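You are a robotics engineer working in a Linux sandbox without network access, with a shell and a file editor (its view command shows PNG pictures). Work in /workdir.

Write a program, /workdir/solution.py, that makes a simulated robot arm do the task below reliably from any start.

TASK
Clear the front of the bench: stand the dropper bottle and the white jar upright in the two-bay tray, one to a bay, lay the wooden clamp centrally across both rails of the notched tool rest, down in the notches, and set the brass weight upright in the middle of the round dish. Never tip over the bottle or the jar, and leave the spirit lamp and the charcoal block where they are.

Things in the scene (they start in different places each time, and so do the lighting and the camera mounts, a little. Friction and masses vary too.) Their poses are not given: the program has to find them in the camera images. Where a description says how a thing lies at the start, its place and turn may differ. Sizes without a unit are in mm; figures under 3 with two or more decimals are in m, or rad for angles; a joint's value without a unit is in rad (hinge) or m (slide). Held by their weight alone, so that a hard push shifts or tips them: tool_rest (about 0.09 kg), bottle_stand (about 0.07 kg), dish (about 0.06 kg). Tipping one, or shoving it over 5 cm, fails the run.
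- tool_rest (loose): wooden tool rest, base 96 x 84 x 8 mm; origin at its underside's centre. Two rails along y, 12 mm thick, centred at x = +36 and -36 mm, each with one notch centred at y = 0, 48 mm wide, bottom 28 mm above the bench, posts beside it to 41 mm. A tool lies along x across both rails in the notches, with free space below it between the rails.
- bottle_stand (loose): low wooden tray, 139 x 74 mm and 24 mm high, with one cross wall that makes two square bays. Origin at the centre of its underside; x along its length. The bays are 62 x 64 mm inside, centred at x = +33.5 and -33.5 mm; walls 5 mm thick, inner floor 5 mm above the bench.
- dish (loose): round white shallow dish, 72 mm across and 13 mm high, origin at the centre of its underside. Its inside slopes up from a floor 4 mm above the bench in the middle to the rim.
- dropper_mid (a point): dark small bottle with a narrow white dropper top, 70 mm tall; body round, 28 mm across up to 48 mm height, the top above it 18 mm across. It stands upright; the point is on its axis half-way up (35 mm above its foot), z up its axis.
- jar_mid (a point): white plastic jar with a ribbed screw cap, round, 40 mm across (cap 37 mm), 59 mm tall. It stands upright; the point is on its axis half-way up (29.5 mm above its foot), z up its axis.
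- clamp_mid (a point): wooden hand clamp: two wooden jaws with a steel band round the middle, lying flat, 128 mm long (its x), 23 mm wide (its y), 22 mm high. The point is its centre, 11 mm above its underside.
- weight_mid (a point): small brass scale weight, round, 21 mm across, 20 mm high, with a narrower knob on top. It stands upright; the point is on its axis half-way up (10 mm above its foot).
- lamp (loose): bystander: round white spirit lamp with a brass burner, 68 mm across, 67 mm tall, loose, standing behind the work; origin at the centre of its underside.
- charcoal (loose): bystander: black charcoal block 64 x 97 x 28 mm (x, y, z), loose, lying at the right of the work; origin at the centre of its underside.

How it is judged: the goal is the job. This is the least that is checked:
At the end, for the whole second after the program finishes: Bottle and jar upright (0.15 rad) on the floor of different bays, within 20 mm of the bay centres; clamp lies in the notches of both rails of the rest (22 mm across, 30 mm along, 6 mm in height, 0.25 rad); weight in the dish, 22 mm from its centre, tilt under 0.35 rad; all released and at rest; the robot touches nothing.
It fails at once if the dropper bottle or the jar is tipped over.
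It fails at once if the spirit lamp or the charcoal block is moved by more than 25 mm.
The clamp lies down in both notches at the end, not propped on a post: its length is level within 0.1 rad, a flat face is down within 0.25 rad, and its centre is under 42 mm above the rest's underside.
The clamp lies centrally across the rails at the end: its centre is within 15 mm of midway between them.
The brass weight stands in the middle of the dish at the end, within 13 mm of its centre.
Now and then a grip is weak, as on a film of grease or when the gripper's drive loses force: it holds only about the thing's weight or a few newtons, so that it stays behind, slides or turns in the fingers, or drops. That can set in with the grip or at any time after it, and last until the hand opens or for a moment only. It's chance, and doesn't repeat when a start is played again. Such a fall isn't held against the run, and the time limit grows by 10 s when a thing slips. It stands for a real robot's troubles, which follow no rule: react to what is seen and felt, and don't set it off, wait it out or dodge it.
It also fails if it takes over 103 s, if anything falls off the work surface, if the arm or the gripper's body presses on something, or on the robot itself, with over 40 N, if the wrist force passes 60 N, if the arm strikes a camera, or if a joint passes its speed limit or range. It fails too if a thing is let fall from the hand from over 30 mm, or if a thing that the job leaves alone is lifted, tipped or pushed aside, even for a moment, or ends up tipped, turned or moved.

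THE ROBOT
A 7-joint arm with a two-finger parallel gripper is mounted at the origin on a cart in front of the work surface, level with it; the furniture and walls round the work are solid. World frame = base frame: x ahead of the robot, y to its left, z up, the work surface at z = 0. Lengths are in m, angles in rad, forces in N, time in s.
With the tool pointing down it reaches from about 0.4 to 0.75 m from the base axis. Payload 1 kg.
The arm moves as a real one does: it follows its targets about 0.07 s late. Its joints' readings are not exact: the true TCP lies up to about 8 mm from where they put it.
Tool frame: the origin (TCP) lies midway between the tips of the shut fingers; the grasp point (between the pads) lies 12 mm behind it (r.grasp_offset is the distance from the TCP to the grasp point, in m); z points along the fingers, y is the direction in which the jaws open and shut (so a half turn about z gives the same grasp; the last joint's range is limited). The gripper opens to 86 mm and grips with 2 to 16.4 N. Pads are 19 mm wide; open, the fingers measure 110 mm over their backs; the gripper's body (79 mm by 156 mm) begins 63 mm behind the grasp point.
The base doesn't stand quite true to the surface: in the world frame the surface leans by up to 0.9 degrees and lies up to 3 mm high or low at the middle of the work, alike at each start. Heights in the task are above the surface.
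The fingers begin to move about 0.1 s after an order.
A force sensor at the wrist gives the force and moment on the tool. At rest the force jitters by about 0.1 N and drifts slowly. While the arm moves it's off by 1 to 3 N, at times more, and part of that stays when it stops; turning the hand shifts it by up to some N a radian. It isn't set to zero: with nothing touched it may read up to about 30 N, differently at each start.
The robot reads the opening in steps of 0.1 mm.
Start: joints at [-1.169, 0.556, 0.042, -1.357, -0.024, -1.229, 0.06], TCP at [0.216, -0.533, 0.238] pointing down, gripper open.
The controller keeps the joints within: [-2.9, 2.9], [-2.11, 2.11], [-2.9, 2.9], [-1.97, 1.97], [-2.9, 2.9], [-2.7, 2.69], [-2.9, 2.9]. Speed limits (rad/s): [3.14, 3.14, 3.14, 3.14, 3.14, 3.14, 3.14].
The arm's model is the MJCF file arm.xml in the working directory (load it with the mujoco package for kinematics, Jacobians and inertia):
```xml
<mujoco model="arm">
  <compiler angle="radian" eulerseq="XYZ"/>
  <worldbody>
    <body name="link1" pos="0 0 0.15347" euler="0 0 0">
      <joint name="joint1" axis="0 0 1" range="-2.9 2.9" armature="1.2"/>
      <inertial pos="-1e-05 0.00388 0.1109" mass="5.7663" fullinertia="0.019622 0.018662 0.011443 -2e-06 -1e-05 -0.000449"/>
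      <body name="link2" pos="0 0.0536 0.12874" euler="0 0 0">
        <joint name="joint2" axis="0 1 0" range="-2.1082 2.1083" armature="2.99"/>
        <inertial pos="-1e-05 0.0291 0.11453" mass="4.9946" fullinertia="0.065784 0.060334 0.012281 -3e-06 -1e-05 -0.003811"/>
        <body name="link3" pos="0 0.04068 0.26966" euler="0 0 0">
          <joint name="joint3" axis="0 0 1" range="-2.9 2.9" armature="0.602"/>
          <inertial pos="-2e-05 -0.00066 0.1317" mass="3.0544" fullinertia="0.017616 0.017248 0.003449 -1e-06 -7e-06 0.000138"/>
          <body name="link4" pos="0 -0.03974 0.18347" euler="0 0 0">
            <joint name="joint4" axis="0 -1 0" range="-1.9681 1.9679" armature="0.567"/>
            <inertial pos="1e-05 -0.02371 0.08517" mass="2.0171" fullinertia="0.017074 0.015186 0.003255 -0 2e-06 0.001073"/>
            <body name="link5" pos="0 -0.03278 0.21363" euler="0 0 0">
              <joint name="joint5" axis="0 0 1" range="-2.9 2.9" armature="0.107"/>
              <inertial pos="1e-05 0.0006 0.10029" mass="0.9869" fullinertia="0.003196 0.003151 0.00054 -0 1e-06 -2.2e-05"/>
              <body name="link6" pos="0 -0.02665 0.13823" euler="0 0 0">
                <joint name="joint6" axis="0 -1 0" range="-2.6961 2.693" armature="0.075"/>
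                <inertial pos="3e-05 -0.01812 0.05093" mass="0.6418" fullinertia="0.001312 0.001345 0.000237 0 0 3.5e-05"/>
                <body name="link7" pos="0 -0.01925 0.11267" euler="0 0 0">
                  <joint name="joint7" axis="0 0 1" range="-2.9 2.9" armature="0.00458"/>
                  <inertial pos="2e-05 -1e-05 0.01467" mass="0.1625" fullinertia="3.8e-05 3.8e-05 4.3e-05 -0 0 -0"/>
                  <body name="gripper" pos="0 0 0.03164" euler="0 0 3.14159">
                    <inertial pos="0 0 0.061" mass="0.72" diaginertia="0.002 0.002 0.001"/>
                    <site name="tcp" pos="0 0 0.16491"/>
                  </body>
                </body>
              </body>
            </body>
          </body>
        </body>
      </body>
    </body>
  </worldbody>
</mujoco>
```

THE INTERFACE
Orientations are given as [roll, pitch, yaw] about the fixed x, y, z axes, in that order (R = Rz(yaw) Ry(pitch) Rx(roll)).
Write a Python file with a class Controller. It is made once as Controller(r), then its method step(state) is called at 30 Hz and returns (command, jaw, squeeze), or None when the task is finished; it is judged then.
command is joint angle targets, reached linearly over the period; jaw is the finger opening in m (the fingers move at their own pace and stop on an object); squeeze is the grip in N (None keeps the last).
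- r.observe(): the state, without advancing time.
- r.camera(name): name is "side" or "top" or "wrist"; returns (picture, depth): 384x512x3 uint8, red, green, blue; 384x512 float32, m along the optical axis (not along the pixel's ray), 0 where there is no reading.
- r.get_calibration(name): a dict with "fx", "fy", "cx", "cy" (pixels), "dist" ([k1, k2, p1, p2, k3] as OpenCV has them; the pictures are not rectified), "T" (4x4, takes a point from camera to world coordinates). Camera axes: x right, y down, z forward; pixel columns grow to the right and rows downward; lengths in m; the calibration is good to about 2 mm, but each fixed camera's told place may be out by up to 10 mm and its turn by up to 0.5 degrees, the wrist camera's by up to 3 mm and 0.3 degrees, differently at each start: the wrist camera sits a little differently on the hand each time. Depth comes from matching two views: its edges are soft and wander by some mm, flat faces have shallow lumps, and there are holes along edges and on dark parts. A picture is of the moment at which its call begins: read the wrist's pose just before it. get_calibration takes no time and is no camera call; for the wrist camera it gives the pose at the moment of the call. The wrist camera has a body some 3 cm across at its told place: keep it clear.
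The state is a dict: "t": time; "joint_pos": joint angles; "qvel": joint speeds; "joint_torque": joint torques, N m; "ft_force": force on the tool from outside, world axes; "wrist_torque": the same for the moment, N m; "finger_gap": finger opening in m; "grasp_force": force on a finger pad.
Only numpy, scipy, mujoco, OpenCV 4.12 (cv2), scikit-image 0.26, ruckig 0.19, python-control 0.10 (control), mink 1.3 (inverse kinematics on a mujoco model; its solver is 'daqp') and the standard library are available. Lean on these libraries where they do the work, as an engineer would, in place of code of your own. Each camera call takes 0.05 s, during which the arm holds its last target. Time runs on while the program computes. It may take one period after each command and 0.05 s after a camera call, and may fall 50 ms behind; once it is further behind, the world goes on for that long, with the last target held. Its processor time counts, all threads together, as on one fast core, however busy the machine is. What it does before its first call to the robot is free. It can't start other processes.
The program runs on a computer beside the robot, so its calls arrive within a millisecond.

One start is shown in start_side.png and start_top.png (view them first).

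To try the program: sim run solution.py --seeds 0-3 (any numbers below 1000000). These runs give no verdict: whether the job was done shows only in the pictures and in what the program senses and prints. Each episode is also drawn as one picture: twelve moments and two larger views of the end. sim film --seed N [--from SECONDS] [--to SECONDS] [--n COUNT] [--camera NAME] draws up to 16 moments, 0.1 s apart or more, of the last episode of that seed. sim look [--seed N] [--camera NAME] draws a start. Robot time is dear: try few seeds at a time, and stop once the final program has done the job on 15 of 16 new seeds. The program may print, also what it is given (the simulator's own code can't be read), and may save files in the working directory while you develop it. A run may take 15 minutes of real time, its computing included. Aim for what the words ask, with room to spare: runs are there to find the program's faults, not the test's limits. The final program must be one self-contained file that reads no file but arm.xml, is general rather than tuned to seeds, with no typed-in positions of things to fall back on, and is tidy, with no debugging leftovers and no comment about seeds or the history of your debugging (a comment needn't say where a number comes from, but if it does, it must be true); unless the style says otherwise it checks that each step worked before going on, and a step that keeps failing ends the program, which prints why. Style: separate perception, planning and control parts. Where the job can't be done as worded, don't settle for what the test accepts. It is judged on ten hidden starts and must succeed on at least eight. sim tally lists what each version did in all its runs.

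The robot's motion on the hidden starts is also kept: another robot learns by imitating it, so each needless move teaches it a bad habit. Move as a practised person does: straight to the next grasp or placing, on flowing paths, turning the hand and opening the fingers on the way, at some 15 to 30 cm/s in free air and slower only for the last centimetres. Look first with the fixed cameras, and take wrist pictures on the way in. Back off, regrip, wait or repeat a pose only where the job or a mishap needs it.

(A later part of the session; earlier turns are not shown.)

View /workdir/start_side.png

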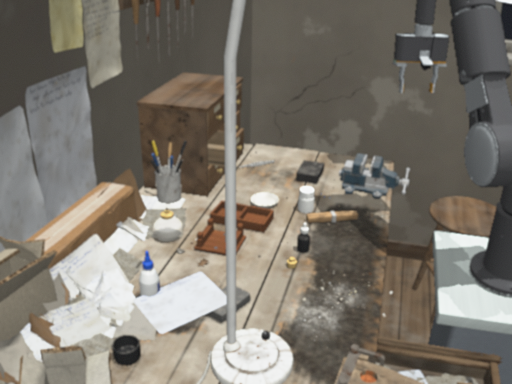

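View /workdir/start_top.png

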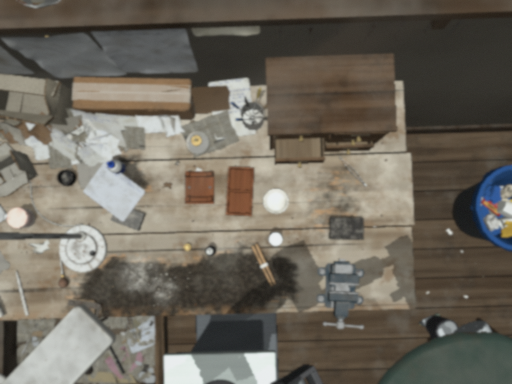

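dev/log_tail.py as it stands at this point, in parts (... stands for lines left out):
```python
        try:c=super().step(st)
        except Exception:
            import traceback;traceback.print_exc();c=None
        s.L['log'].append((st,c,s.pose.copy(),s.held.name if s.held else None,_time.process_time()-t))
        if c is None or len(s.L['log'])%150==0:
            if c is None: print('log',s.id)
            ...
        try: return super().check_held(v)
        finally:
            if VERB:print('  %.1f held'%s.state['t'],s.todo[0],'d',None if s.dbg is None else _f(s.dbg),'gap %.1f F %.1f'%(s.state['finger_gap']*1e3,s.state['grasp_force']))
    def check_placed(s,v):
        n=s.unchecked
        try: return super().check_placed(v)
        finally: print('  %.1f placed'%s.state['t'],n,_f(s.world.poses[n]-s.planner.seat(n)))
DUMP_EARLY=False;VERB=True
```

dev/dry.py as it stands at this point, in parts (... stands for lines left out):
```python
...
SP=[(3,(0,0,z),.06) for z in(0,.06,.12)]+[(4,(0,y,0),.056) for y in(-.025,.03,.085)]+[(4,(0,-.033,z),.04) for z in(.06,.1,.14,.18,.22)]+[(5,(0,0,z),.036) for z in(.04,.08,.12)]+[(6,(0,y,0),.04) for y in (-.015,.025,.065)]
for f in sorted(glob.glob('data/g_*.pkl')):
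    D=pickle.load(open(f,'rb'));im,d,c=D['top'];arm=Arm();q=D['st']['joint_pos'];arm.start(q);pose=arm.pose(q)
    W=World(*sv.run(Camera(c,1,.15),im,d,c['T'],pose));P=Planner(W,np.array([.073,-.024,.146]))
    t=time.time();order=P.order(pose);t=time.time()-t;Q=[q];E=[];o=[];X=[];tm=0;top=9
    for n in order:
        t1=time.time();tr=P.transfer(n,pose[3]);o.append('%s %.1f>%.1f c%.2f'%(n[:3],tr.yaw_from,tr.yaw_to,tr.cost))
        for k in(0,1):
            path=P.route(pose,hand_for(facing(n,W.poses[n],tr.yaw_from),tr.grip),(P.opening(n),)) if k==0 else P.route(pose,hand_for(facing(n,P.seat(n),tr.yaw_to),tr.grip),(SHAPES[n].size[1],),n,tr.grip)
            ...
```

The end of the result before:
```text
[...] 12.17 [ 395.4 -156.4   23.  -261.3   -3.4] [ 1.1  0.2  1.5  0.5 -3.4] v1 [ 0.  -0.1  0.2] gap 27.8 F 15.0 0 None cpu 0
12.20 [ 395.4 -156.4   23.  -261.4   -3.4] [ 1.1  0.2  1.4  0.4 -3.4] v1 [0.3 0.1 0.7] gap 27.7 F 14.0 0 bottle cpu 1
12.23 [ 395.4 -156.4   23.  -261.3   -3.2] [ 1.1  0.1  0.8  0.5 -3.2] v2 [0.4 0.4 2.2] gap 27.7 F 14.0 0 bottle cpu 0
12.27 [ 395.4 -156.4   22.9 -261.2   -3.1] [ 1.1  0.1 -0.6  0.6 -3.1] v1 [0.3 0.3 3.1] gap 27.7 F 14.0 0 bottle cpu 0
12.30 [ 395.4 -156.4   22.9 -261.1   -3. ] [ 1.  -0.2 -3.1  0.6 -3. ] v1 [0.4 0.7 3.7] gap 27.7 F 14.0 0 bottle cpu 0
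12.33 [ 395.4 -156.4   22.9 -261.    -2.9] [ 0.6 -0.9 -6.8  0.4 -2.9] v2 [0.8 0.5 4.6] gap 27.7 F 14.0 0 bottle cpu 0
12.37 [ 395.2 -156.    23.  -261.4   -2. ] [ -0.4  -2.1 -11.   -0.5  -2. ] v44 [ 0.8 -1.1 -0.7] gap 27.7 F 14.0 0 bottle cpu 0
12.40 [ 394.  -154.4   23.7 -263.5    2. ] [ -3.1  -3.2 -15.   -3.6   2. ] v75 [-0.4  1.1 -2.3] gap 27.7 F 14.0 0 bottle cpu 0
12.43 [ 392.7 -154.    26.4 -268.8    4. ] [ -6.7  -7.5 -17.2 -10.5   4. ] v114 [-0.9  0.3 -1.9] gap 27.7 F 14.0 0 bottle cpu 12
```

```bash
cd /workdir; cat > dev/shape.py <<'E'
import numpy as np
from scipy import signal
from scipy.optimize import least_squares
np.set_printoptions(precision=2,suppress=True)
T=np.arange(0,1.5,.001);dt=1/30
M=[([.007*24**2,24**2],np.polymul([1,2*.28*24,24**2],[.043,1])),([28**2],[1,2*.48*28,28**2]),([41**2],[1,2*.65*41,41**2])]
M=[signal.cont2discrete(m,.001,'bilinear') for m in M]
def resp(a,n):
    r=np.zeros_like(T);t=.3
    for k,x in enumerate(a):
        if k==n:r[(T>=t)&(T<t+.05)]=-1;t+=.05
        r[(T>=t)&(T<t+dt)]=x-1;t+=dt
    return np.array([signal.lfilter(b[0],aa,r) for b,aa,_ in M])
print('none',resp([1,1],1).min(1),resp([1,1],1).max(1))
for n,m in((1,1),(2,2),(3,3)):
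  for hi in(1.5,1.75,2,3):
    f=lambda a:np.r_[resp(a,n).ravel(),(np.diff(resp(a,n))*20).ravel(),.7*(a-1)]
    s=least_squares(f,np.ones(n+m),bounds=(0,hi));R=resp(s.x,n);print(n,m,hi,s.x,R.min(1),R.max(1),'acc',abs(np.diff(R)).max(1)*1e3*.25)
E
python dev/shape.py
```

```text
none [-0.59 -0.72 -0.83] [0.19 0.13 0.06]
1 1 1.5 [1.5 1.5] [-0.32 -0.51 -0.71] [0.13 0.19 0.27] acc [2.12 4.61 6.21]
1 1 1.75 [1.69 1.72] [-0.21 -0.43 -0.66] [0.14 0.27 0.38] acc [2.   4.91 6.75]
1 1 2 [1.69 1.72] [-0.21 -0.43 -0.66] [0.14 0.27 0.38] acc [2.   4.91 6.75]
1 1 3 [1.69 1.72] [-0.21 -0.43 -0.66] [0.14 0.27 0.38] acc [2.   4.91 6.75]
2 2 1.5 [0.84 1.5  1.5  0.84] [-0.35 -0.52 -0.71] [0.11 0.1  0.19] acc [1.97 4.28 5.84]
2 2 1.75 [0.72 1.75 1.75 0.72] [-0.24 -0.43 -0.65] [0.06 0.15 0.28] acc [1.7  4.41 6.77]
2 2 2 [0.65 1.88 1.88 0.65] [-0.18 -0.39 -0.61] [0.04 0.17 0.33] acc [1.57 4.48 7.25]
2 2 3 [0.65 1.88 1.88 0.65] [-0.18 -0.39 -0.61] [0.04 0.17 0.33] acc [1.57 4.48 7.25]
3 3 1.5 [0.86 0.93 1.5  1.5  0.9  0.87] [-0.33 -0.51 -0.7 ] [0.07 0.11 0.22] acc [1.84 4.3  5.96]
3 3 1.75 [0.96 0.73 1.75 1.75 0.71 0.97] [-0.23 -0.43 -0.64] [0.05 0.15 0.29] acc [1.67 4.41 6.8 ]
3 3 2 [1.02 0.62 1.89 1.86 0.62 1.02] [-0.19 -0.39 -0.61] [0.04 0.18 0.33] acc [1.58 4.48 7.19]
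3 3 3 [1.02 0.62 1.89 1.86 0.62 1.02] [-0.19 -0.39 -0.61] [0.04 0.18 0.33] acc [1.58 4.48 7.19]
```

```bash
cd /workdir; python - <<'E'
import re
def sub(f,a,b,n=1):
    s=open(f).read();assert s.count(a)>=1,(f,a);open(f,'w').write(s.replace(a,b))
H,P,L,C=['parts/%s.py'%n for n in('0_head','1_perc','2_plan','3_ctrl')]
sub(H,'box(x, y, z, 128, 20, 1, 21)','box(x, y, z, 128, 20, 0, 20)')
sub(H,'4 * MM, 2.5 * MM, 9 * MM','4 * MM, 3 * MM, 9 * MM')
sub(H,'''def lattice(*axes):''','''def grip_of(hand, pose):
    """The grip with which the hand holds a thing that faces the same way as the hand does."""
    x, _, z = to_local(hand, pose[None, :3])[0]
    return np.array([x, z, pose[4] - hand[4]])


def lattice(*axes):''')
s=open(P).read()
a=s.index('    def update(self, view, name');b=s.index('    def _shift_survey')
s=s[:a]+'''    def update(self, view, name, least_seen=0.25):
        """Refits a thing near its last known pose. Returns whether it was seen there."""
        shape, guess = SHAPES[name], self.poses[name].copy()
        free = (0, 1) if shape.round else (0, 1, 3)
        if name not in self.handled:
            guess[2] = level(self.plane, guess)
        else:
            free = (0, 1, 2) if shape.round and guess[4] == 0 else range(5)
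        span = 4 * MM if self.confirmed(name) else 12 * MM if self.errors else 28 * MM
        pose = view.without(self.others(name, confirmed=True)).locate(shape, guess, offsets(span, span), free, least_seen)
        if pose is None:
            return False
        self.poses[name] = pose
        if not self.confirmed(name):
            self.errors[name] = pose[:2] - self.surveyed[name][:2]
            self._shift_survey(np.mean(list(self.errors.values()), 0))
        return True

    def put(self, name, pose):
        """Notes where a thing has been put or has fallen. A slight tilt is taken as none."""
        self.poses[name] = np.r_[pose[:4], pose[4] if abs(pose[4]) > (0.2 if SHAPES[name].round else 0.05) else 0]
        self.handled.add(name)
        self.errors.setdefault(name, np.mean(list(self.errors.values()) or [np.zeros(2)], 0))

'''+s[b:]
s=s.replace('''    def others(self, name):
        return {other: pose for other, pose in self.poses.items() if other != name}''','''    def others(self, name, confirmed=False):
        return {other: pose for other, pose in self.poses.items()
                if other != name and (self.confirmed(other) or not confirmed)}''')
s=s.replace("        self.plane = np.zeros(3)\n","        self.handled = set()        # things that may no longer stand flat on the bench\n        self.plane = np.zeros(3)\n")
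open(P,'w').write(s)

s=open(L).read()
a=s.index('@dataclass\nclass Transfer')
head=s[:a].replace("TOUCH = 0.05 ","TOUCH = 0.06 ").replace("ACCELERATION = 1.3","ACCELERATION = 1.0").replace("self.ACCELERATION * 1.4 /","self.ACCELERATION * 1.3 /").replace("self.length - 8 * MM","self.length - 6 * MM")
head=head.replace("    CORNER = (0.045, 0.07)  # vertical and horizontal extent","    CORNER = (0.04, 0.065)  # vertical and horizontal extent\n    STRAIGHT = 0.012        # least vertical run at each end")
head=head.replace("""        tops = np.maximum(ends, lowest[[0, -1]])
        tops = np.maximum(tops + 0.55 * rise, min(tops.max(), tops.min() + 0.2 * distance))
""","""        tops = np.maximum(ends + np.multiply(straight, cls.STRAIGHT) + rise, lowest[[0, -1]] + 0.5 * rise)
        tops = np.maximum(tops, min(tops.max(), tops.min() + 0.1 * distance))
""").replace("""goal, floor, slow_end=True):
        \"\"\"The lowest""","""goal, floor, slow_end=True):
        \"\"\"The lowest""").replace("""        tops = np.maximum(ends + np.multiply(straight, cls.STRAIGHT) + rise, lowest[[0, -1]] + 0.5 * rise)
""","""        in_the_open = ends > lowest[[0, -1]] + 0.03
        tops = np.where(in_the_open, ends, np.maximum(ends + cls.STRAIGHT + rise, lowest[[0, -1]] + 0.5 * rise))
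""")
s=head+'''def facing(name, pose, yaw):
    """The same attitude of a thing, described with the yaw closest to the given one."""
    if SHAPES[name].round and pose[4] == 0:
        return np.r_[pose[:3], yaw, 0]
    flips = round((yaw - pose[3]) / np.pi)
    return np.r_[pose[:3], pose[3] + flips * np.pi, pose[4] * (-1) ** flips]


@dataclass
class Transfer:
    """How one thing is taken and put down."""
    name: str
    yaw_from: float
    yaw_to: float
    grip: np.ndarray
    cost: float


class Planner:
    """Chooses the order of the work, how the hand is turned at each end of a transfer, and the paths.

    Costs are counted in m of travel.
    """
    SIDE_MARGIN = 9 * MM
    TOP_MARGIN = 9 * MM
    CROWDING = ((3 * MM, 1.5), (9 * MM, 0.3), (15 * MM, 0.08), (21 * MM, 0.03))     # margin and cost
    TURN_COST = 0.04
    LEAN_COST = 0.3
    LEANS = (0, 0.25, -0.25, 0.5, -0.5, np.pi / 4, -np.pi / 4)     # of the held thing, in the hand
    MAX_PITCH = 0.85
    YAW_RANGE = (-2.8, 1.6)     # about the bearing from the base; keeps the last joint within its range

    def __init__(self, world, arm, camera_place):
        self.world, self.arm = world, arm
        self.bays = {}
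        across, along = np.linspace(-1, 1, 7) * BODY_HALF[0], np.linspace(-1, 1, 13) * BODY_HALF[1]
        self.body = np.vstack([lattice(across, along, [BODY_HEIGHT]),
                               lattice(across[[0, -1]], along[::2], [0.12, 0.165]),
                               lattice(*[[-0.05, 0, 0.05]] * 2, [0.22, 0.3]),
                               camera_place + lattice(*[[-0.018, 0, 0.018]] * 2, [-0.018])])

    @staticmethod
    def opening(name, releasing=False):
        return SHAPES[name].size[1] + (13 * MM if releasing else 22 * MM)

    def outline(self, gaps, name=None, grip=None):
        """Points on the underside of the hand at each of the openings, and of what it holds."""
        sides = (np.array(gaps)[:, None] / 2 + np.array([0, 0.5, 1]) * FINGER_THICKNESS).ravel()
        parts = [self.body, lattice([-FINGER_HALF_WIDTH, 0, FINGER_HALF_WIDTH], np.r_[sides, -sides], [0, 0.04])]
        if name:
            parts.append(to_world(holding(np.zeros(5), grip), SHAPES[name].skin[:250]))
        return np.vstack(parts)

    def floor(self, heights, hands, outline):
        """For each pose of the hand, the lowest height of the TCP at which the outline clears the map."""
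        points = to_world(hands, outline)
        depth = heights[Grid.cells(points)] + level(self.world.plane, points) - points[..., 2]
        return hands[..., 2] + depth.max(-1)

    def route(self, start, goal, gaps, name=None, grip=None, slow_end=True):
        """A path for the hand, which may hold the named thing and have any of the given openings."""
        heights = Grid.widen(self.world.heights(self.world.others(name)), self.SIDE_MARGIN) + self.TOP_MARGIN
        outline = self.outline(gaps, name, grip)
        return Path.arch(start, goal, lambda hands: self.floor(heights, hands, outline), slow_end)

    def crowding(self, poses):
        """The cost of hand poses for bringing an outline close to the clutter or to the things at `poses`."""
        heights = self.world.heights(poses)
        heights[heights == 0] = -1
        layers = [(Grid.widen(heights, margin) + margin / 2, cost) for margin, cost in self.CROWDING]
        return lambda hands, outline: sum(cost * (self.floor(layer, hands, outline) > hands[:, 2])
                                          for layer, cost in layers)

    def seat(self, name):
        """Where a thing belongs."""
        holder = self.world.poses[ITEMS[name].holder]
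        place = to_world(holder, np.array([[self.bays.get(name, 0) * BAY_OFFSET, 0, ITEMS[name].seat]]))[0]
        return np.r_[place, holder[3], 0]

    def in_place(self, name):
        error = self.world.poses[name] - self.seat(name)
        aligned = SHAPES[name].round or abs(np.sin(error[3])) < 0.15
        return aligned and np.hypot(*error[:2]) < ITEMS[name].play and abs(error[2]) < 4 * MM and abs(error[4]) < 0.07

    def facings(self, name, pose):
        """The same attitude of a thing, described with each yaw that the hand can take there."""
        bearing = np.arctan2(pose[1], pose[0])
        yaws = np.unique([facing(name, pose, yaw)[3].round(6) for yaw in np.arange(-18, 13) * np.pi / 12])
        return np.array([facing(name, pose, yaw) for yaw in yaws
                         if self.YAW_RANGE[0] < yaw - bearing < self.YAW_RANGE[1]])

    @staticmethod
    def grip(name, pose, lean):
        """The grip that leans a thing by `lean` in the hand, with the fingertips clear at both ends."""
        along = ITEMS[name].tips + FINGER_HALF_WIDTH * abs(np.sin(lean))
        beyond = 7 * MM * np.tan(lean)      # of the TCP past the thing's axis, so that the pads cover the axis
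        if abs(pose[4]) > 0.2:
            room = (along * np.cos(pose[4]) + SHAPES[name].size[1] / 2 * abs(np.sin(pose[4]))
                    - 2.5 * MM - FINGER_HALF_WIDTH * abs(np.sin(pose[4] - lean)))
            beyond = np.sign(pose[4]) * min(np.sign(pose[4]) * beyond, room / abs(np.sin(pose[4])))
        return grip_of(np.array([beyond, 0, along, 0, -lean]), np.zeros(5))

    def transfer(self, name, yaw_now, poses=None):
        """The cheapest way to bring a thing to its seat, with everything at `poses`; None if there is none."""
        poses = poses or self.world.poses
        others = {other: pose for other, pose in poses.items() if other != name}
        taking = self.crowding(others)
        putting = self.crowding({other: pose for other, pose in others.items() if other != ITEMS[name].holder})
        all_sources, seats = self.facings(name, poses[name]), self.facings(name, self.seat(name))
        best = None
        for lean in self.LEANS:
            sources = all_sources[abs(all_sources[:, 4] - lean) < self.MAX_PITCH]
            if len(sources) == 0 or best and best.cost < self.LEAN_COST * 2 * abs(lean) - abs(poses[name][4]):
                continue
            grips = [self.grip(name, source, lean) for source in sources]
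            takes = np.array([hand_for(source, grip) for source, grip in zip(sources, grips)])
            first, second = sources[:, 3, None], seats[:, 3]
            cost = (taking(takes, self.outline([self.opening(name)]))[:, None]
                    + putting(hand_for(seats, grips[0]), self.outline([self.opening(name, releasing=True)]))
                    + self.TURN_COST * (abs(first - yaw_now) + abs(second - first) + 0.6 * (first ** 2 + second ** 2))
                    + self.LEAN_COST * (abs(takes[:, 4, None]) + abs(lean)))
            for i, j in np.dstack(np.unravel_index(np.argsort(cost, None), cost.shape))[0]:
                if best and best.cost <= cost[i, j]:
                    break
                if self.arm.reaches(takes[i]) and self.arm.reaches(hand_for(seats[j], grips[i])):
                    best = Transfer(name, sources[i, 3], seats[j, 3], grips[i], cost[i, j])
        return best

    def free_spot(self, name, pose, grip):
        """The nearest pose on the open bench at which a held thing can be set down in the given attitude."""
        spots = pose + offsets(0.04, 0.04) * 4
        spots[:, 2] = level(self.world.plane, spots) - to_world(pose * [0, 0, 0, 1, 1], SHAPES[name].skin)[:, 2].min()
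        distance = np.hypot(*spots[:, :2].T)
        spots = spots[(distance > 0.39) & (distance < 0.68) & (spots[:, 0] > 1.4 * abs(spots[:, 1]))]
        crowding = self.crowding(self.world.others(name))
        cost = 0.5 * crowding(hand_for(spots, grip), self.outline([self.opening(name)], name, grip)[::2])
        return spots[np.argmin(cost + np.hypot(*(spots - pose)[:, :2].T))]

    def order(self, hand):
        """The order with the least travel and crowding. Also assigns the bays, the farther one first."""
        tray = self.world.poses["tray"]
        far = np.sign(tray[:2] @ rotation(tray)[:2, 0])
        options = []
        for names in itertools.permutations(ITEMS):
            self.bays = dict(zip((name for name in names if ITEMS[name].holder == "tray"), (far, -far)))
            stops = [hand] + [pose for name in names for pose in (self.world.poses[name], self.seat(name))]
            options.append((np.linalg.norm(np.diff(stops, axis=0)[:, :2], axis=1).sum(), names, self.bays))
        options.sort(key=lambda option: option[0])
        best, known = (np.inf, *options[0][1:]), {}
        for cost, names, self.bays in options[:12]:
            poses = dict(self.world.poses)
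            for count, name in enumerate(names):
                if cost > best[0]:
                    break
                key = (name, frozenset(names[:count]), self.bays["jar"])
                if key not in known:
                    transfer = self.transfer(name, 0.0, poses)
                    known[key] = transfer.cost if transfer else np.inf
                cost += known[key]
                poses[name] = self.seat(name)
            if cost < best[0]:
                best = (cost, names, self.bays)
        _, names, self.bays = best
        return list(names)


'''
open(L,'w').write(s)

s=open(C).read()
s=s.replace('''    def joints_for(self, pose, period):''','''    @staticmethod
    def reaches(pose):
        """Whether the wrist is neither too near to the shoulder nor too far from it at this pose of the hand."""
        wrist = to_world(pose, np.array([[0, 0, 0.309]]))[0]
        return 0.375 < np.linalg.norm(wrist - [0, 0, 0.282]) < 0.78

    def joints_for(self, pose, period):''')
s=s.replace("for part in (0.8 * DT, 0.2 * DT):","for part in (0.9 * DT, 0.1 * DT):").replace("name: 2.4 for","name: 2.6 for")
a=s.index('class Glide')
s=s[:a]+'''class Glide:
    """A run along a path, whose end can be corrected on the way."""

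    def __init__(self, path):
        self.path = path
        self.pose = self.start = path.poses[0]
        self.goal = path.poses[-1]
        self.clock = Smooth([1.0], [3.9], [40.0])
        self.clock.change(target_position=[path.times[-1]])
        self.shift = Smooth(*(limit / POSE_METRIC for limit in (0.12, 0.7, 8.0)))
        self.slowed = False

    def aim(self, goal):
        """Moves the end of the run. A large, late correction slows the run so that it is made in the air."""
        if np.hypot(*(goal - self.goal)[:2]) > 5 * MM and self.to_cross < 0.04:
            self.clock.change(max_velocity=[0.4])
            self.slowed = True
        self.goal = goal
        self.shift.change(target_position=goal - self.path.poses[-1])

    def brake(self):
        self.slowed = False
        self.clock.change(control_interface=ruckig.ControlInterface.Velocity, max_acceleration=[7.0], max_jerk=[150.0])
        self.shift.change(control_interface=ruckig.ControlInterface.Velocity)

    def advance(self, period):
        if self.slowed and self.shift.time_left < 0.1:
            self.clock.change(max_velocity=[1.0])
            self.slowed = False
        self.clock.advance(period)
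        self.shift.advance(period)
        self.pose = self.path.at(self.clock.value[0]) + self.shift.value
        return self.pose

    @property
    def crossed(self):
        return np.hypot(*(self.pose - self.shift.value - self.start)[:2])

    @property
    def to_cross(self):
        return np.hypot(*(self.pose - self.shift.value - self.path.poses[-1])[:2])

    @property
    def done(self):
        return self.clock.time_left <= 0 and self.shift.time_left <= 0


class Controller:
    """Runs the job as a generator that yields one command per period."""
    SQUEEZE = 15.0
    TRIES = 6
    BUMP = 9.0      # change of wrist force that counts as running into something
    TOUCH = 3.0     # rise of wrist force that counts as the held thing meeting its support
    # The arm holds its target during a camera call. Running the path's clock at these rates in the two
    # periods before the call, and in reverse order after it, keeps the arm moving and stops it from ringing.
    BRIDGE = (0.8, 1.55)

    def __init__(self, r):
        self.arm = Arm()
        self.survey = Survey()
        self.robot = r
        self.state = r.observe()
        self.joints = np.array(self.state["joint_pos"])
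        self.arm.start(self.joints)
        self.pose = self.arm.pose(self.joints)      # as commanded
        self.jaw = JAW_MAX
        self.glide = None
        self.rates = deque()
        self.forces = deque(maxlen=12)
        self.wrist = self.world = self.planner = None
        self.held = None            # the transfer under way
        self.held_gap = 0.0
        self.program = self.run()

    def step(self, state):
        self.state = state
        self.forces.append(np.array(state["ft_force"]))
        return next(self.program, None)

    # -- the job ---------------------------------------------------------------------------------------

    def run(self):
        try:
            order = self.first_look()
            tries = Counter()
            while todo := [name for name in order if not self.planner.in_place(name) or self.is_held(name)]:
                name = self.held.name if self.held else todo[0]
                try:
                    yield from self.move(name, last=len(todo) == 1)
                except Mishap as mishap:
                    yield from self.recover(name, mishap, tries)
            yield from self.withdraw()
            print("Done: all four things were seen in their places.")
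        except GiveUp as reason:
            print(f"Stopped: {reason}.")
            yield from self.halt()

    def first_look(self):
        """Surveys the bench and returns the order of the work."""
        picture, depth = self.robot.camera("top")
        calibration = self.robot.get_calibration("top")
        self.world = World(*self.survey.run(Camera(calibration, 1, 0.15), picture, depth, calibration["T"], self.pose))
        state = self.robot.observe()
        calibration = self.robot.get_calibration("wrist")
        self.wrist = WristCamera(calibration, self.arm.frame(state["joint_pos"]), self.robot.camera("wrist")[1],
                                 state["finger_gap"])
        self.planner = Planner(self.world, self.arm, self.wrist.mount[:3, 3])
        return self.planner.order(self.pose)

    def move(self, name, last):
        if not self.held:
            yield from self.fetch(name)
        yield from self.deliver(name)
        if last:
            yield from self.withdraw()
            yield from self.check_placed(name)

    def fetch(self, name):
        """Goes to a thing, correcting the aim from wrist pictures on the way, and grips it."""
        transfer = self.planner.transfer(name, self.pose[3])
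        if transfer is None:
            raise GiveUp(f"the {name} lies where the hand cannot take it")
        opening = self.planner.opening(name)

        def source():
            return facing(name, self.world.poses[name], transfer.yaw_from)

        goal = hand_for(source(), transfer.grip)
        if np.linalg.norm(((goal - self.pose) * POSE_METRIC)[[0, 1, 3, 4]]) < 8 * MM:
            glide = self.begin(Path(np.array([self.pose, goal])))
        else:
            glide = self.begin(self.planner.route(self.pose, goal, (self.jaw, opening)))
            yield from self.follow(lambda: glide.crossed > 5 * MM)
        self.jaw = opening
        if not self.world.confirmed(name):
            yield from self.follow(lambda: glide.to_cross < 0.15)
            yield from self.look()
            glide.aim(hand_for(source(), transfer.grip))
        yield from self.follow(lambda: glide.to_cross < 0.03)
        view, _ = yield from self.look()
        if not self.world.update(view, name):
            raise Mishap(f"the {name} is not where it was last seen")
        glide.aim(hand_for(source(), transfer.grip))
        yield from self.follow()
        yield from self.close(name)
        transfer.grip = grip_of(self.measured(), source())
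        self.held, self.held_gap = transfer, self.state["finger_gap"]
        self.world.handled.add(name)

    def close(self, name):
        self.jaw = 0.0
        gaps = deque(maxlen=8)
        while len(gaps) < 3 or self.state["grasp_force"] < 0.7 * self.SQUEEZE or gaps[-2] - gaps[-1] > 3 * MM:
            yield self.command()
            gaps.append(self.state["finger_gap"])
            if len(gaps) == gaps.maxlen and gaps[0] - gaps[-1] < 0.5 * MM:
                raise Mishap(f"the grip on the {name} is weak")
        if abs(gaps[-1] - SHAPES[name].size[1]) > 5 * MM:
            raise Mishap(f"the fingers missed the {name}")

    def deliver(self, name):
        """Carries the held thing to its seat, watching it and the holder on the way, and lets it go."""
        transfer, holder = self.held, ITEMS[name].holder

        def goal():
            return hand_for(facing(name, self.planner.seat(name), transfer.yaw_to), transfer.grip)

        glide = self.begin(self.planner.route(self.pose, goal(), (self.held_gap,), name, transfer.grip))
        if glide.to_cross > 0.04:
            yield from self.follow(lambda: glide.pose[2] > glide.start[2] + 10 * MM or glide.crossed > 5 * MM)
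            _, in_hand = yield from self.look()
            self.check_held(in_hand)
            glide.aim(goal())
        yield from self.follow(lambda: glide.to_cross < 0.035)
        view, in_hand = yield from self.look()
        self.check_held(in_hand)
        if not self.world.update(view, holder, 0.15) and not self.world.confirmed(holder):
            raise Mishap(f"the {holder} is not where it was first seen")
        glide.aim(goal())
        yield from self.land()
        yield from self.release(name)
        yield from self.check_placed(name)

    def land(self):
        """Follows the path to its end, or until the held thing touches down just short of it."""
        def touched():
            near = np.linalg.norm((self.measured() - self.glide.goal)[:3]) < 5 * MM
            return near and self.force_change()[2] > self.TOUCH

        yield from self.follow(touched)
        if not self.glide.done:
            self.pose = np.r_[self.pose[:2], max(self.pose[2], self.measured()[2] - 0.5 * MM), self.pose[3:]]
            self.joints = self.arm.joints_for(self.pose, DT)
            self.glide = None

    def release(self, name):
        self.world.put(name, holding(self.measured(), self.held.grip))
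        self.held = None
        yield from self.open(max(self.planner.opening(name, releasing=True), self.state["finger_gap"] + 10 * MM))

    def open(self, width):
        """Opens the fingers, and returns as soon as they are under way."""
        self.jaw = min(width, JAW_MAX)
        loose = min(self.state["finger_gap"] + MM, self.jaw - 2 * MM)
        for _ in range(30):
            yield self.command()
            if self.state["finger_gap"] > loose:
                return
        raise GiveUp("the fingers do not open")

    def withdraw(self):
        """Lifts the hand clear of whatever is under it."""
        goal = self.planner.above(self.pose, self.jaw)
        if goal[2] > self.pose[2] + 10 * MM:
            self.begin(Path(np.array([self.pose, goal]), slow_end=False))
            yield from self.follow()

    # -- recovery --------------------------------------------------------------------------------------

    def recover(self, name, mishap, tries):
        """Gets back to a known state: the thing either sits well in the hand or lies where it has been seen."""
        while True:
            print(f"{self.state['t']:.1f} s: {mishap}")
            tries[name] += 1
            if tries[name] >= self.TRIES:
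                raise GiveUp(f"{self.TRIES} tries with the {name} have failed, the last because {mishap}")
            try:
                yield from self.halt()
                if isinstance(mishap, Bump):
                    yield from self.back_off()
                if self.held:
                    yield from self.secure(name, isinstance(mishap, Slip))
                if not self.held:
                    yield from self.find(name)
                return
            except Mishap as another:
                mishap = another

    def back_off(self):
        self.begin(Path(np.array([self.pose, self.measured() + [0, 0, 0.02, 0, 0]]), slow_end=False))
        while not self.glide.done:
            yield self.advance()

    def secure(self, name, slipped):
        """Finds out how the thing sits in the hand. If it has slipped, it is set down to be gripped anew."""
        transfer, shape = self.held, SHAPES[name]
        view, in_hand = yield from self.look()
        gap = self.state["finger_gap"]
        guess = holding(np.zeros(5), transfer.grip) - [0, 0, 12 * MM, 0, 0]
        pose = in_hand.locate(shape, guess, offsets(8 * MM, 0, 24 * MM, 0, 0.75), (0, 1, 2, 4), 0.2)
        if gap < 4 * MM or pose is None and self.state["grasp_force"] < 0.3:
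            self.world.put(name, holding(self.measured(), transfer.grip))
            self.held = None
            return
        if pose is not None:
            transfer.grip = pose[[0, 2, 4]]
        self.held_gap = gap
        self.world.update(view, ITEMS[name].holder)
        if not slipped:
            return
        now = holding(self.measured(), transfer.grip)
        upright = now * [1, 1, 1, 1, abs(transfer.grip[2]) > self.planner.MAX_PITCH]
        spot = facing(name, self.planner.seat(name), now[3])
        if upright[4] or np.hypot(*(spot - now)[:2]) > 0.06:
            spot = self.planner.free_spot(name, upright, transfer.grip)
        if np.linalg.norm((spot - now) * POSE_METRIC) > 3 * MM:
            self.begin(self.planner.route(self.pose, hand_for(spot, transfer.grip), (gap,), name, transfer.grip))
            while not self.glide.done and self.force_change()[2] < 2 * self.TOUCH:
                yield self.advance()
            yield from self.halt()
        yield from self.release(name)

    def find(self, name):
        """Looks for a thing that is out of the hand: first where it was last, then from higher up."""
        yield from self.open(self.planner.opening(name))
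        view, _ = yield from self.look()
        last = self.world.poses[name]
        if self.world.update(view, name) and self.planner.rests(name):
            return
        for vantage in self.planner.vantages(last):
            self.begin(self.planner.route(self.pose, vantage, (self.jaw,), slow_end=False))
            yield from self.follow()
            view, _ = yield from self.look()
            for other in self.world.others(name):
                self.world.update(view, other, 0.5)
            pose = self.world.strays(view, name).search(SHAPES[name])
            if pose is not None:
                self.world.put(name, pose)
                return
        raise GiveUp(f"the {name} cannot be found")

    # -- checks ----------------------------------------------------------------------------------------

    def is_held(self, name):
        return self.held is not None and self.held.name == name

    def measured(self):
        return self.arm.pose(self.state["joint_pos"], self.pose[3])

    def force_change(self):
        return self.forces[-1] - np.median(self.forces, 0)

    def look(self):
        """Takes a wrist picture, from which any thing that only the top camera has seen so far is refitted."""
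        if self.glide and not self.glide.done:
            self.rates = deque(self.BRIDGE + self.BRIDGE[::-1])
            for _ in self.BRIDGE:
                yield self.advance()
                self.watch()
        state = self.robot.observe()
        depth = self.robot.camera("wrist")[1]
        plane, view, in_hand = self.wrist.views(depth, self.arm.frame(state["joint_pos"]), state["finger_gap"])
        if plane is not None:
            self.world.plane = plane
        for name in SHAPES:
            if not self.world.confirmed(name):
                self.world.update(view, name, 0.6)
        return view, in_hand

    def check_held(self, in_hand):
        """Measures how the held thing sits in the hand. A small shift is allowed for; a large one is a slip."""
        name, grip = self.held.name, self.held.grip
        pose = in_hand.locate(SHAPES[name], holding(np.zeros(5), grip), offsets(z=4 * MM), (0, 1, 2, 4), 0.2)
        if pose is None:
            raise Slip(f"the {name} has shifted in the fingers")
        self.dbg = pose - holding(np.zeros(5), grip)
        change = abs(pose[[0, 2, 4]] - grip)
        if (change > [6 * MM, 4 * MM, 0.2]).any():
            raise Slip(f"the {name} has shifted in the fingers")
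        self.held.grip = np.where(change > [2 * MM, 1.5 * MM, 0.06], pose[[0, 2, 4]], grip)

    def check_placed(self, name):
        view, _ = yield from self.look()
        self.world.update(view, ITEMS[name].holder)
        if not (self.world.update(view, name) and self.planner.in_place(name)):
            raise Mishap(f"the {name} is not in its place")

    def watch(self):
        """Checks the grip and the wrist force; called once a period while the hand moves."""
        if self.held and abs(self.state["finger_gap"] - self.held_gap) > 2 * MM:
            raise Slip(f"the {self.held.name} has slipped")
        if self.held and self.state["grasp_force"] < 0.4 * self.SQUEEZE:
            raise Slip(f"the grip on the {self.held.name} has gone weak")
        if np.linalg.norm(self.force_change()) > self.BUMP:
            raise Bump("the hand ran into something")

    # -- motion ----------------------------------------------------------------------------------------

    def command(self):
        return self.joints, self.jaw, self.SQUEEZE

    def begin(self, path):
        self.glide = Glide(path)
        self.rates.clear()
        return self.glide

    def advance(self):
        period = DT * (self.rates.popleft() if self.rates else 1)
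        self.pose = self.glide.advance(period)
        self.joints = self.arm.joints_for(self.pose, period)
        return self.command()

    def follow(self, until=lambda: False):
        """Goes on along the path until the condition holds or the path ends."""
        while not self.glide.done and (self.rates or not until()):
            self.watch()
            yield self.advance()

    def halt(self):
        if self.glide and not self.glide.done:
            self.glide.brake()
            self.rates.clear()
            while not self.glide.done:
                yield self.advance()
'''
open(C,'w').write(s)
sub(H,'''class GiveUp''','''class Slip(Mishap):
    """The held thing has moved in the fingers, or the grip has failed."""


class Bump(Mishap):
    """The wrist has felt a contact where none was expected."""


class GiveUp''')
sub(L,'''    def order(self, hand):''','''    def rests(self, name):
        """Whether a thing, as last seen, is down on the bench or in its seat."""
        skin = to_world(self.world.poses[name], SHAPES[name].skin)
        return self.in_place(name) or (skin[:, 2] - level(self.world.plane, skin)).min() < 3 * MM

    def above(self, hand, gap):
        """The hand's pose lifted clear of everything below it."""
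        heights = Grid.widen(self.world.heights(self.world.poses), self.SIDE_MARGIN)
        return np.r_[hand[:2], max(hand[2], self.floor(heights, hand, self.outline([gap])) + 0.025), hand[3:]]

    def vantages(self, pose):
        """Poses of the hand from which to look for a thing that was lost near `pose`."""
        bearing, distance = np.arctan2(pose[1], pose[0]), np.hypot(*pose[:2])
        for back, turn, height in ((0.03, 0, 0.12), (0.12, 0, 0.17), (0.03, -0.3, 0.17), (0.03, 0.3, 0.17)):
            radius, angle = np.clip(distance - back, 0.42, 0.6), np.clip(bearing + turn, -0.6, 0.25)
            yield self.above(np.array([radius * np.cos(angle), radius * np.sin(angle), height, 0, 0]), JAW_MAX)

    def order(self, hand):''')
s=open('dev/log_tail.py').read()
a=s.index('    def check_placed');b=s.index('DUMP_EARLY=False')
s=s[:a]+'''    def check_placed(s,n):
        try: yield from super().check_placed(n)
        finally: print('  %.1f placed'%s.state['t'],n,_f(s.world.poses[n]-s.planner.seat(n)))
    def find(s,n):
        yield from super().find(n)
        print('  %.1f found'%s.state['t'],n,_f(s.world.poses[n]))
    def release(s,n):
        if not np.hypot(*(s.planner.seat(n)-s.pose)[:2])<.02:print('  %.1f set down'%s.state['t'],n,_f(s.held.grip))
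        yield from super().release(n)
'''+s[b:]
s=s.replace("s.todo[0]","s.held.name")
open('dev/log_tail.py','w').write(s)
sub('dev/dry.py','Planner(W,','Planner(W,arm,');sub('dev/dry.py',"'%s %.1f>%.1f c%.2f'%(n[:3],tr.yaw_from,tr.yaw_to,tr.cost)","'%s %.1f>%.1f l%.2f c%.2f'%(n[:3],tr.yaw_from,tr.yaw_to,tr.grip[2],tr.cost)")
E
sh dev/build.sh; OMP_NUM_THREADS=1 python dev/dry.py
```

View /workdir/pics/a.png

```text
plan 0.08/0.010 T14.4 ['cla 0.5>0.2 l0.00 c0.08', 'bot 0.0>0.0 l0.00 c0.01', 'jar 0.0>0.0 l0.00 c0.00', 'wei 0.0>0.0 l0.00 c0.00'] v 2.03 e 0.0 q4 -1.67 top 0.05
plan 0.03/0.010 T13.4 ['bot 0.3>0.3 l0.00 c0.06', 'cla 0.2>0.0 l0.00 c0.04', 'wei 0.0>0.0 l0.00 c0.00', 'jar 0.0>0.0 l0.00 c0.00'] v 2.08 e 0.0 q4 -1.77 top 0.05
plan 0.05/0.010 T14.9 ['jar -0.5>-0.5 l0.00 c0.04', 'cla -0.2>-0.2 l0.00 c0.05', 'bot 0.0>0.0 l0.00 c0.01', 'wei 0.0>0.0 l0.00 c0.00'] v 1.96 e 0.0 q4 -1.75 top 0.05
plan 0.20/0.013 T13.5 ['cla -0.3>-0.2 l-0.25 c0.30', 'wei 0.3>-0.5 l0.00 c0.17', 'bot -0.5>-0.5 l0.00 c0.01', 'jar -0.5>-0.5 l0.00 c0.01'] v 1.8 e 0.0 q4 -1.65 top 0.06
plan 0.03/0.010 T13.8 ['cla 0.0>0.0 l0.00 c0.05', 'bot 0.0>0.5 l0.00 c0.06', 'wei 0.5>0.5 l0.00 c0.01', 'jar 0.5>0.5 l0.00 c0.01'] v 2.07 e 0.0 q4 -1.75 top 0.05
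plan 0.03/0.010 T14.6 ['bot -0.5>-0.5 l0.00 c0.04', 'wei -0.5>-0.5 l0.00 c0.01', 'cla 0.0>-0.2 l0.00 c0.03', 'jar 0.0>0.0 l0.00 c0.01'] v 2.04 e 0.0 q4 -1.79 top 0.05
plan 0.04/0.010 T15.8 ['jar -0.5>-0.5 l0.00 c0.04', 'bot -0.5>-0.5 l0.00 c0.01', 'wei -0.5>-0.5 l0.00 c0.01', 'cla 0.0>0.0 l0.00 c0.05'] v 2.11 e 0.0 q4 -1.75 top 0.05
plan 0.04/0.010 T14.2 ['wei 0.3>0.3 l0.00 c0.06', 'jar 0.3>0.3 l0.00 c0.00', 'bot 0.8>0.8 l0.00 c0.08', 'cla -0.5>0.0 l0.00 c0.07'] v 2.09 e 0.0 q4 -1.74 top 0.05
plan 0.07/0.010 T14.1 ['wei 0.5>0.5 l0.00 c0.11', 'cla 0.3>0.2 l0.00 c0.02', 'jar -0.5>-0.5 l0.00 c0.04', 'bot -0.5>-0.5 l0.00 c0.01'] v 1.95 e 0.0 q4 -1.68 top 0.05
plan 0.06/0.010 T13.0 ['jar -0.5>-0.5 l0.00 c0.04', 'bot -0.5>-0.5 l0.00 c0.01', 'cla -0.2>0.0 l0.00 c0.02', 'wei 0.0>0.0 l0.00 c0.00'] v 2.1 e 0.0 q4 -1.77 top 0.05
plan 0.04/0.009 T13.5 ['cla 0.2>-0.2 l0.00 c0.10', 'bot 0.0>0.0 l0.00 c0.01', 'jar 0.0>0.0 l0.00 c0.00', 'wei 0.0>0.0 l0.00 c0.00'] v 2.15 e 0.0 q4 -1.77 top 0.05
plan 0.06/0.010 T15.2 ['jar -0.5>-0.5 l0.00 c0.04', 'bot -0.5>-0.5 l0.00 c0.01', 'cla -0.2>-0.2 l0.00 c0.02', 'wei 0.0>0.0 l0.00 c0.01'] v 2.06 e 0.0 q4 -1.78 top 0.05
plan 0.04/0.010 T14.4 ['cla 0.0>-0.2 l0.00 c0.16', 'bot -0.3>-0.3 l0.00 c0.01', 'wei -0.3>-0.3 l0.00 c0.00', 'jar -0.3>-0.3 l0.00 c0.00'] v 2.09 e 0.0 q4 -1.79 top 0.05
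plan 0.07/0.010 T14.1 ['cla 0.2>-0.2 l0.00 c0.21', 'bot 0.0>0.0 l0.00 c0.01', 'jar 0.0>0.0 l0.00 c0.00', 'wei 0.0>0.0 l0.00 c0.00'] v 1.97 e 0.0 q4 -1.75 top 0.05
plan 0.03/0.010 T14.0 ['wei 0.0>0.0 l0.00 c0.08', 'cla -0.2>0.2 l0.00 c0.02', 'bot 0.0>0.0 l0.00 c0.01', 'jar 0.0>0.0 l0.00 c0.00'] v 2.07 e 0.0 q4 -1.76 top 0.05
plan 0.03/0.010 T14.5 ['jar -0.5>-0.5 l0.00 c0.04', 'bot -0.5>-0.5 l0.00 c0.01', 'cla 0.0>0.0 l0.00 c0.02', 'wei 0.0>-0.5 l0.00 c0.03'] v 1.99 e 0.0 q4 -1.78 top 0.05
plan 0.06/0.010 T14.7 ['cla 0.2>0.0 l0.00 c0.06', 'wei -0.8>-0.8 l0.00 c0.09', 'bot -0.5>-0.5 l0.00 c0.02', 'jar -0.5>-0.5 l0.00 c0.01'] v 2.06 e 0.0 q4 -1.75 top 0.05
plan 0.05/0.010 T12.7 ['jar -0.5>-0.5 l0.00 c0.04', 'bot -0.5>-0.5 l0.00 c0.01', 'cla 0.0>-0.2 l0.00 c0.06', 'wei 0.0>0.0 l0.00 c0.01'] v 2.07 e 0.0 q4 -1.76 top 0.05
plan 0.04/0.010 T14.9 ['wei -0.5>-0.5 l0.00 c0.04', 'jar -0.5>-0.5 l0.00 c0.01', 'bot -0.5>-0.5 l0.00 c0.01', 'cla 0.3>-0.2 l0.00 c0.06'] v 2.05 e 0.0 q4 -1.74 top 0.05
plan 0.19/0.014 T13.9 ['cla 0.0>-0.2 l-0.25 c0.31', 'bot -0.3>-0.3 l0.00 c0.12', 'jar 0.3>0.3 l0.00 c0.02', 'wei 0.3>0.3 l0.00 c0.00'] v 1.79 e 0.0 q4 -1.70 top 0.05
```

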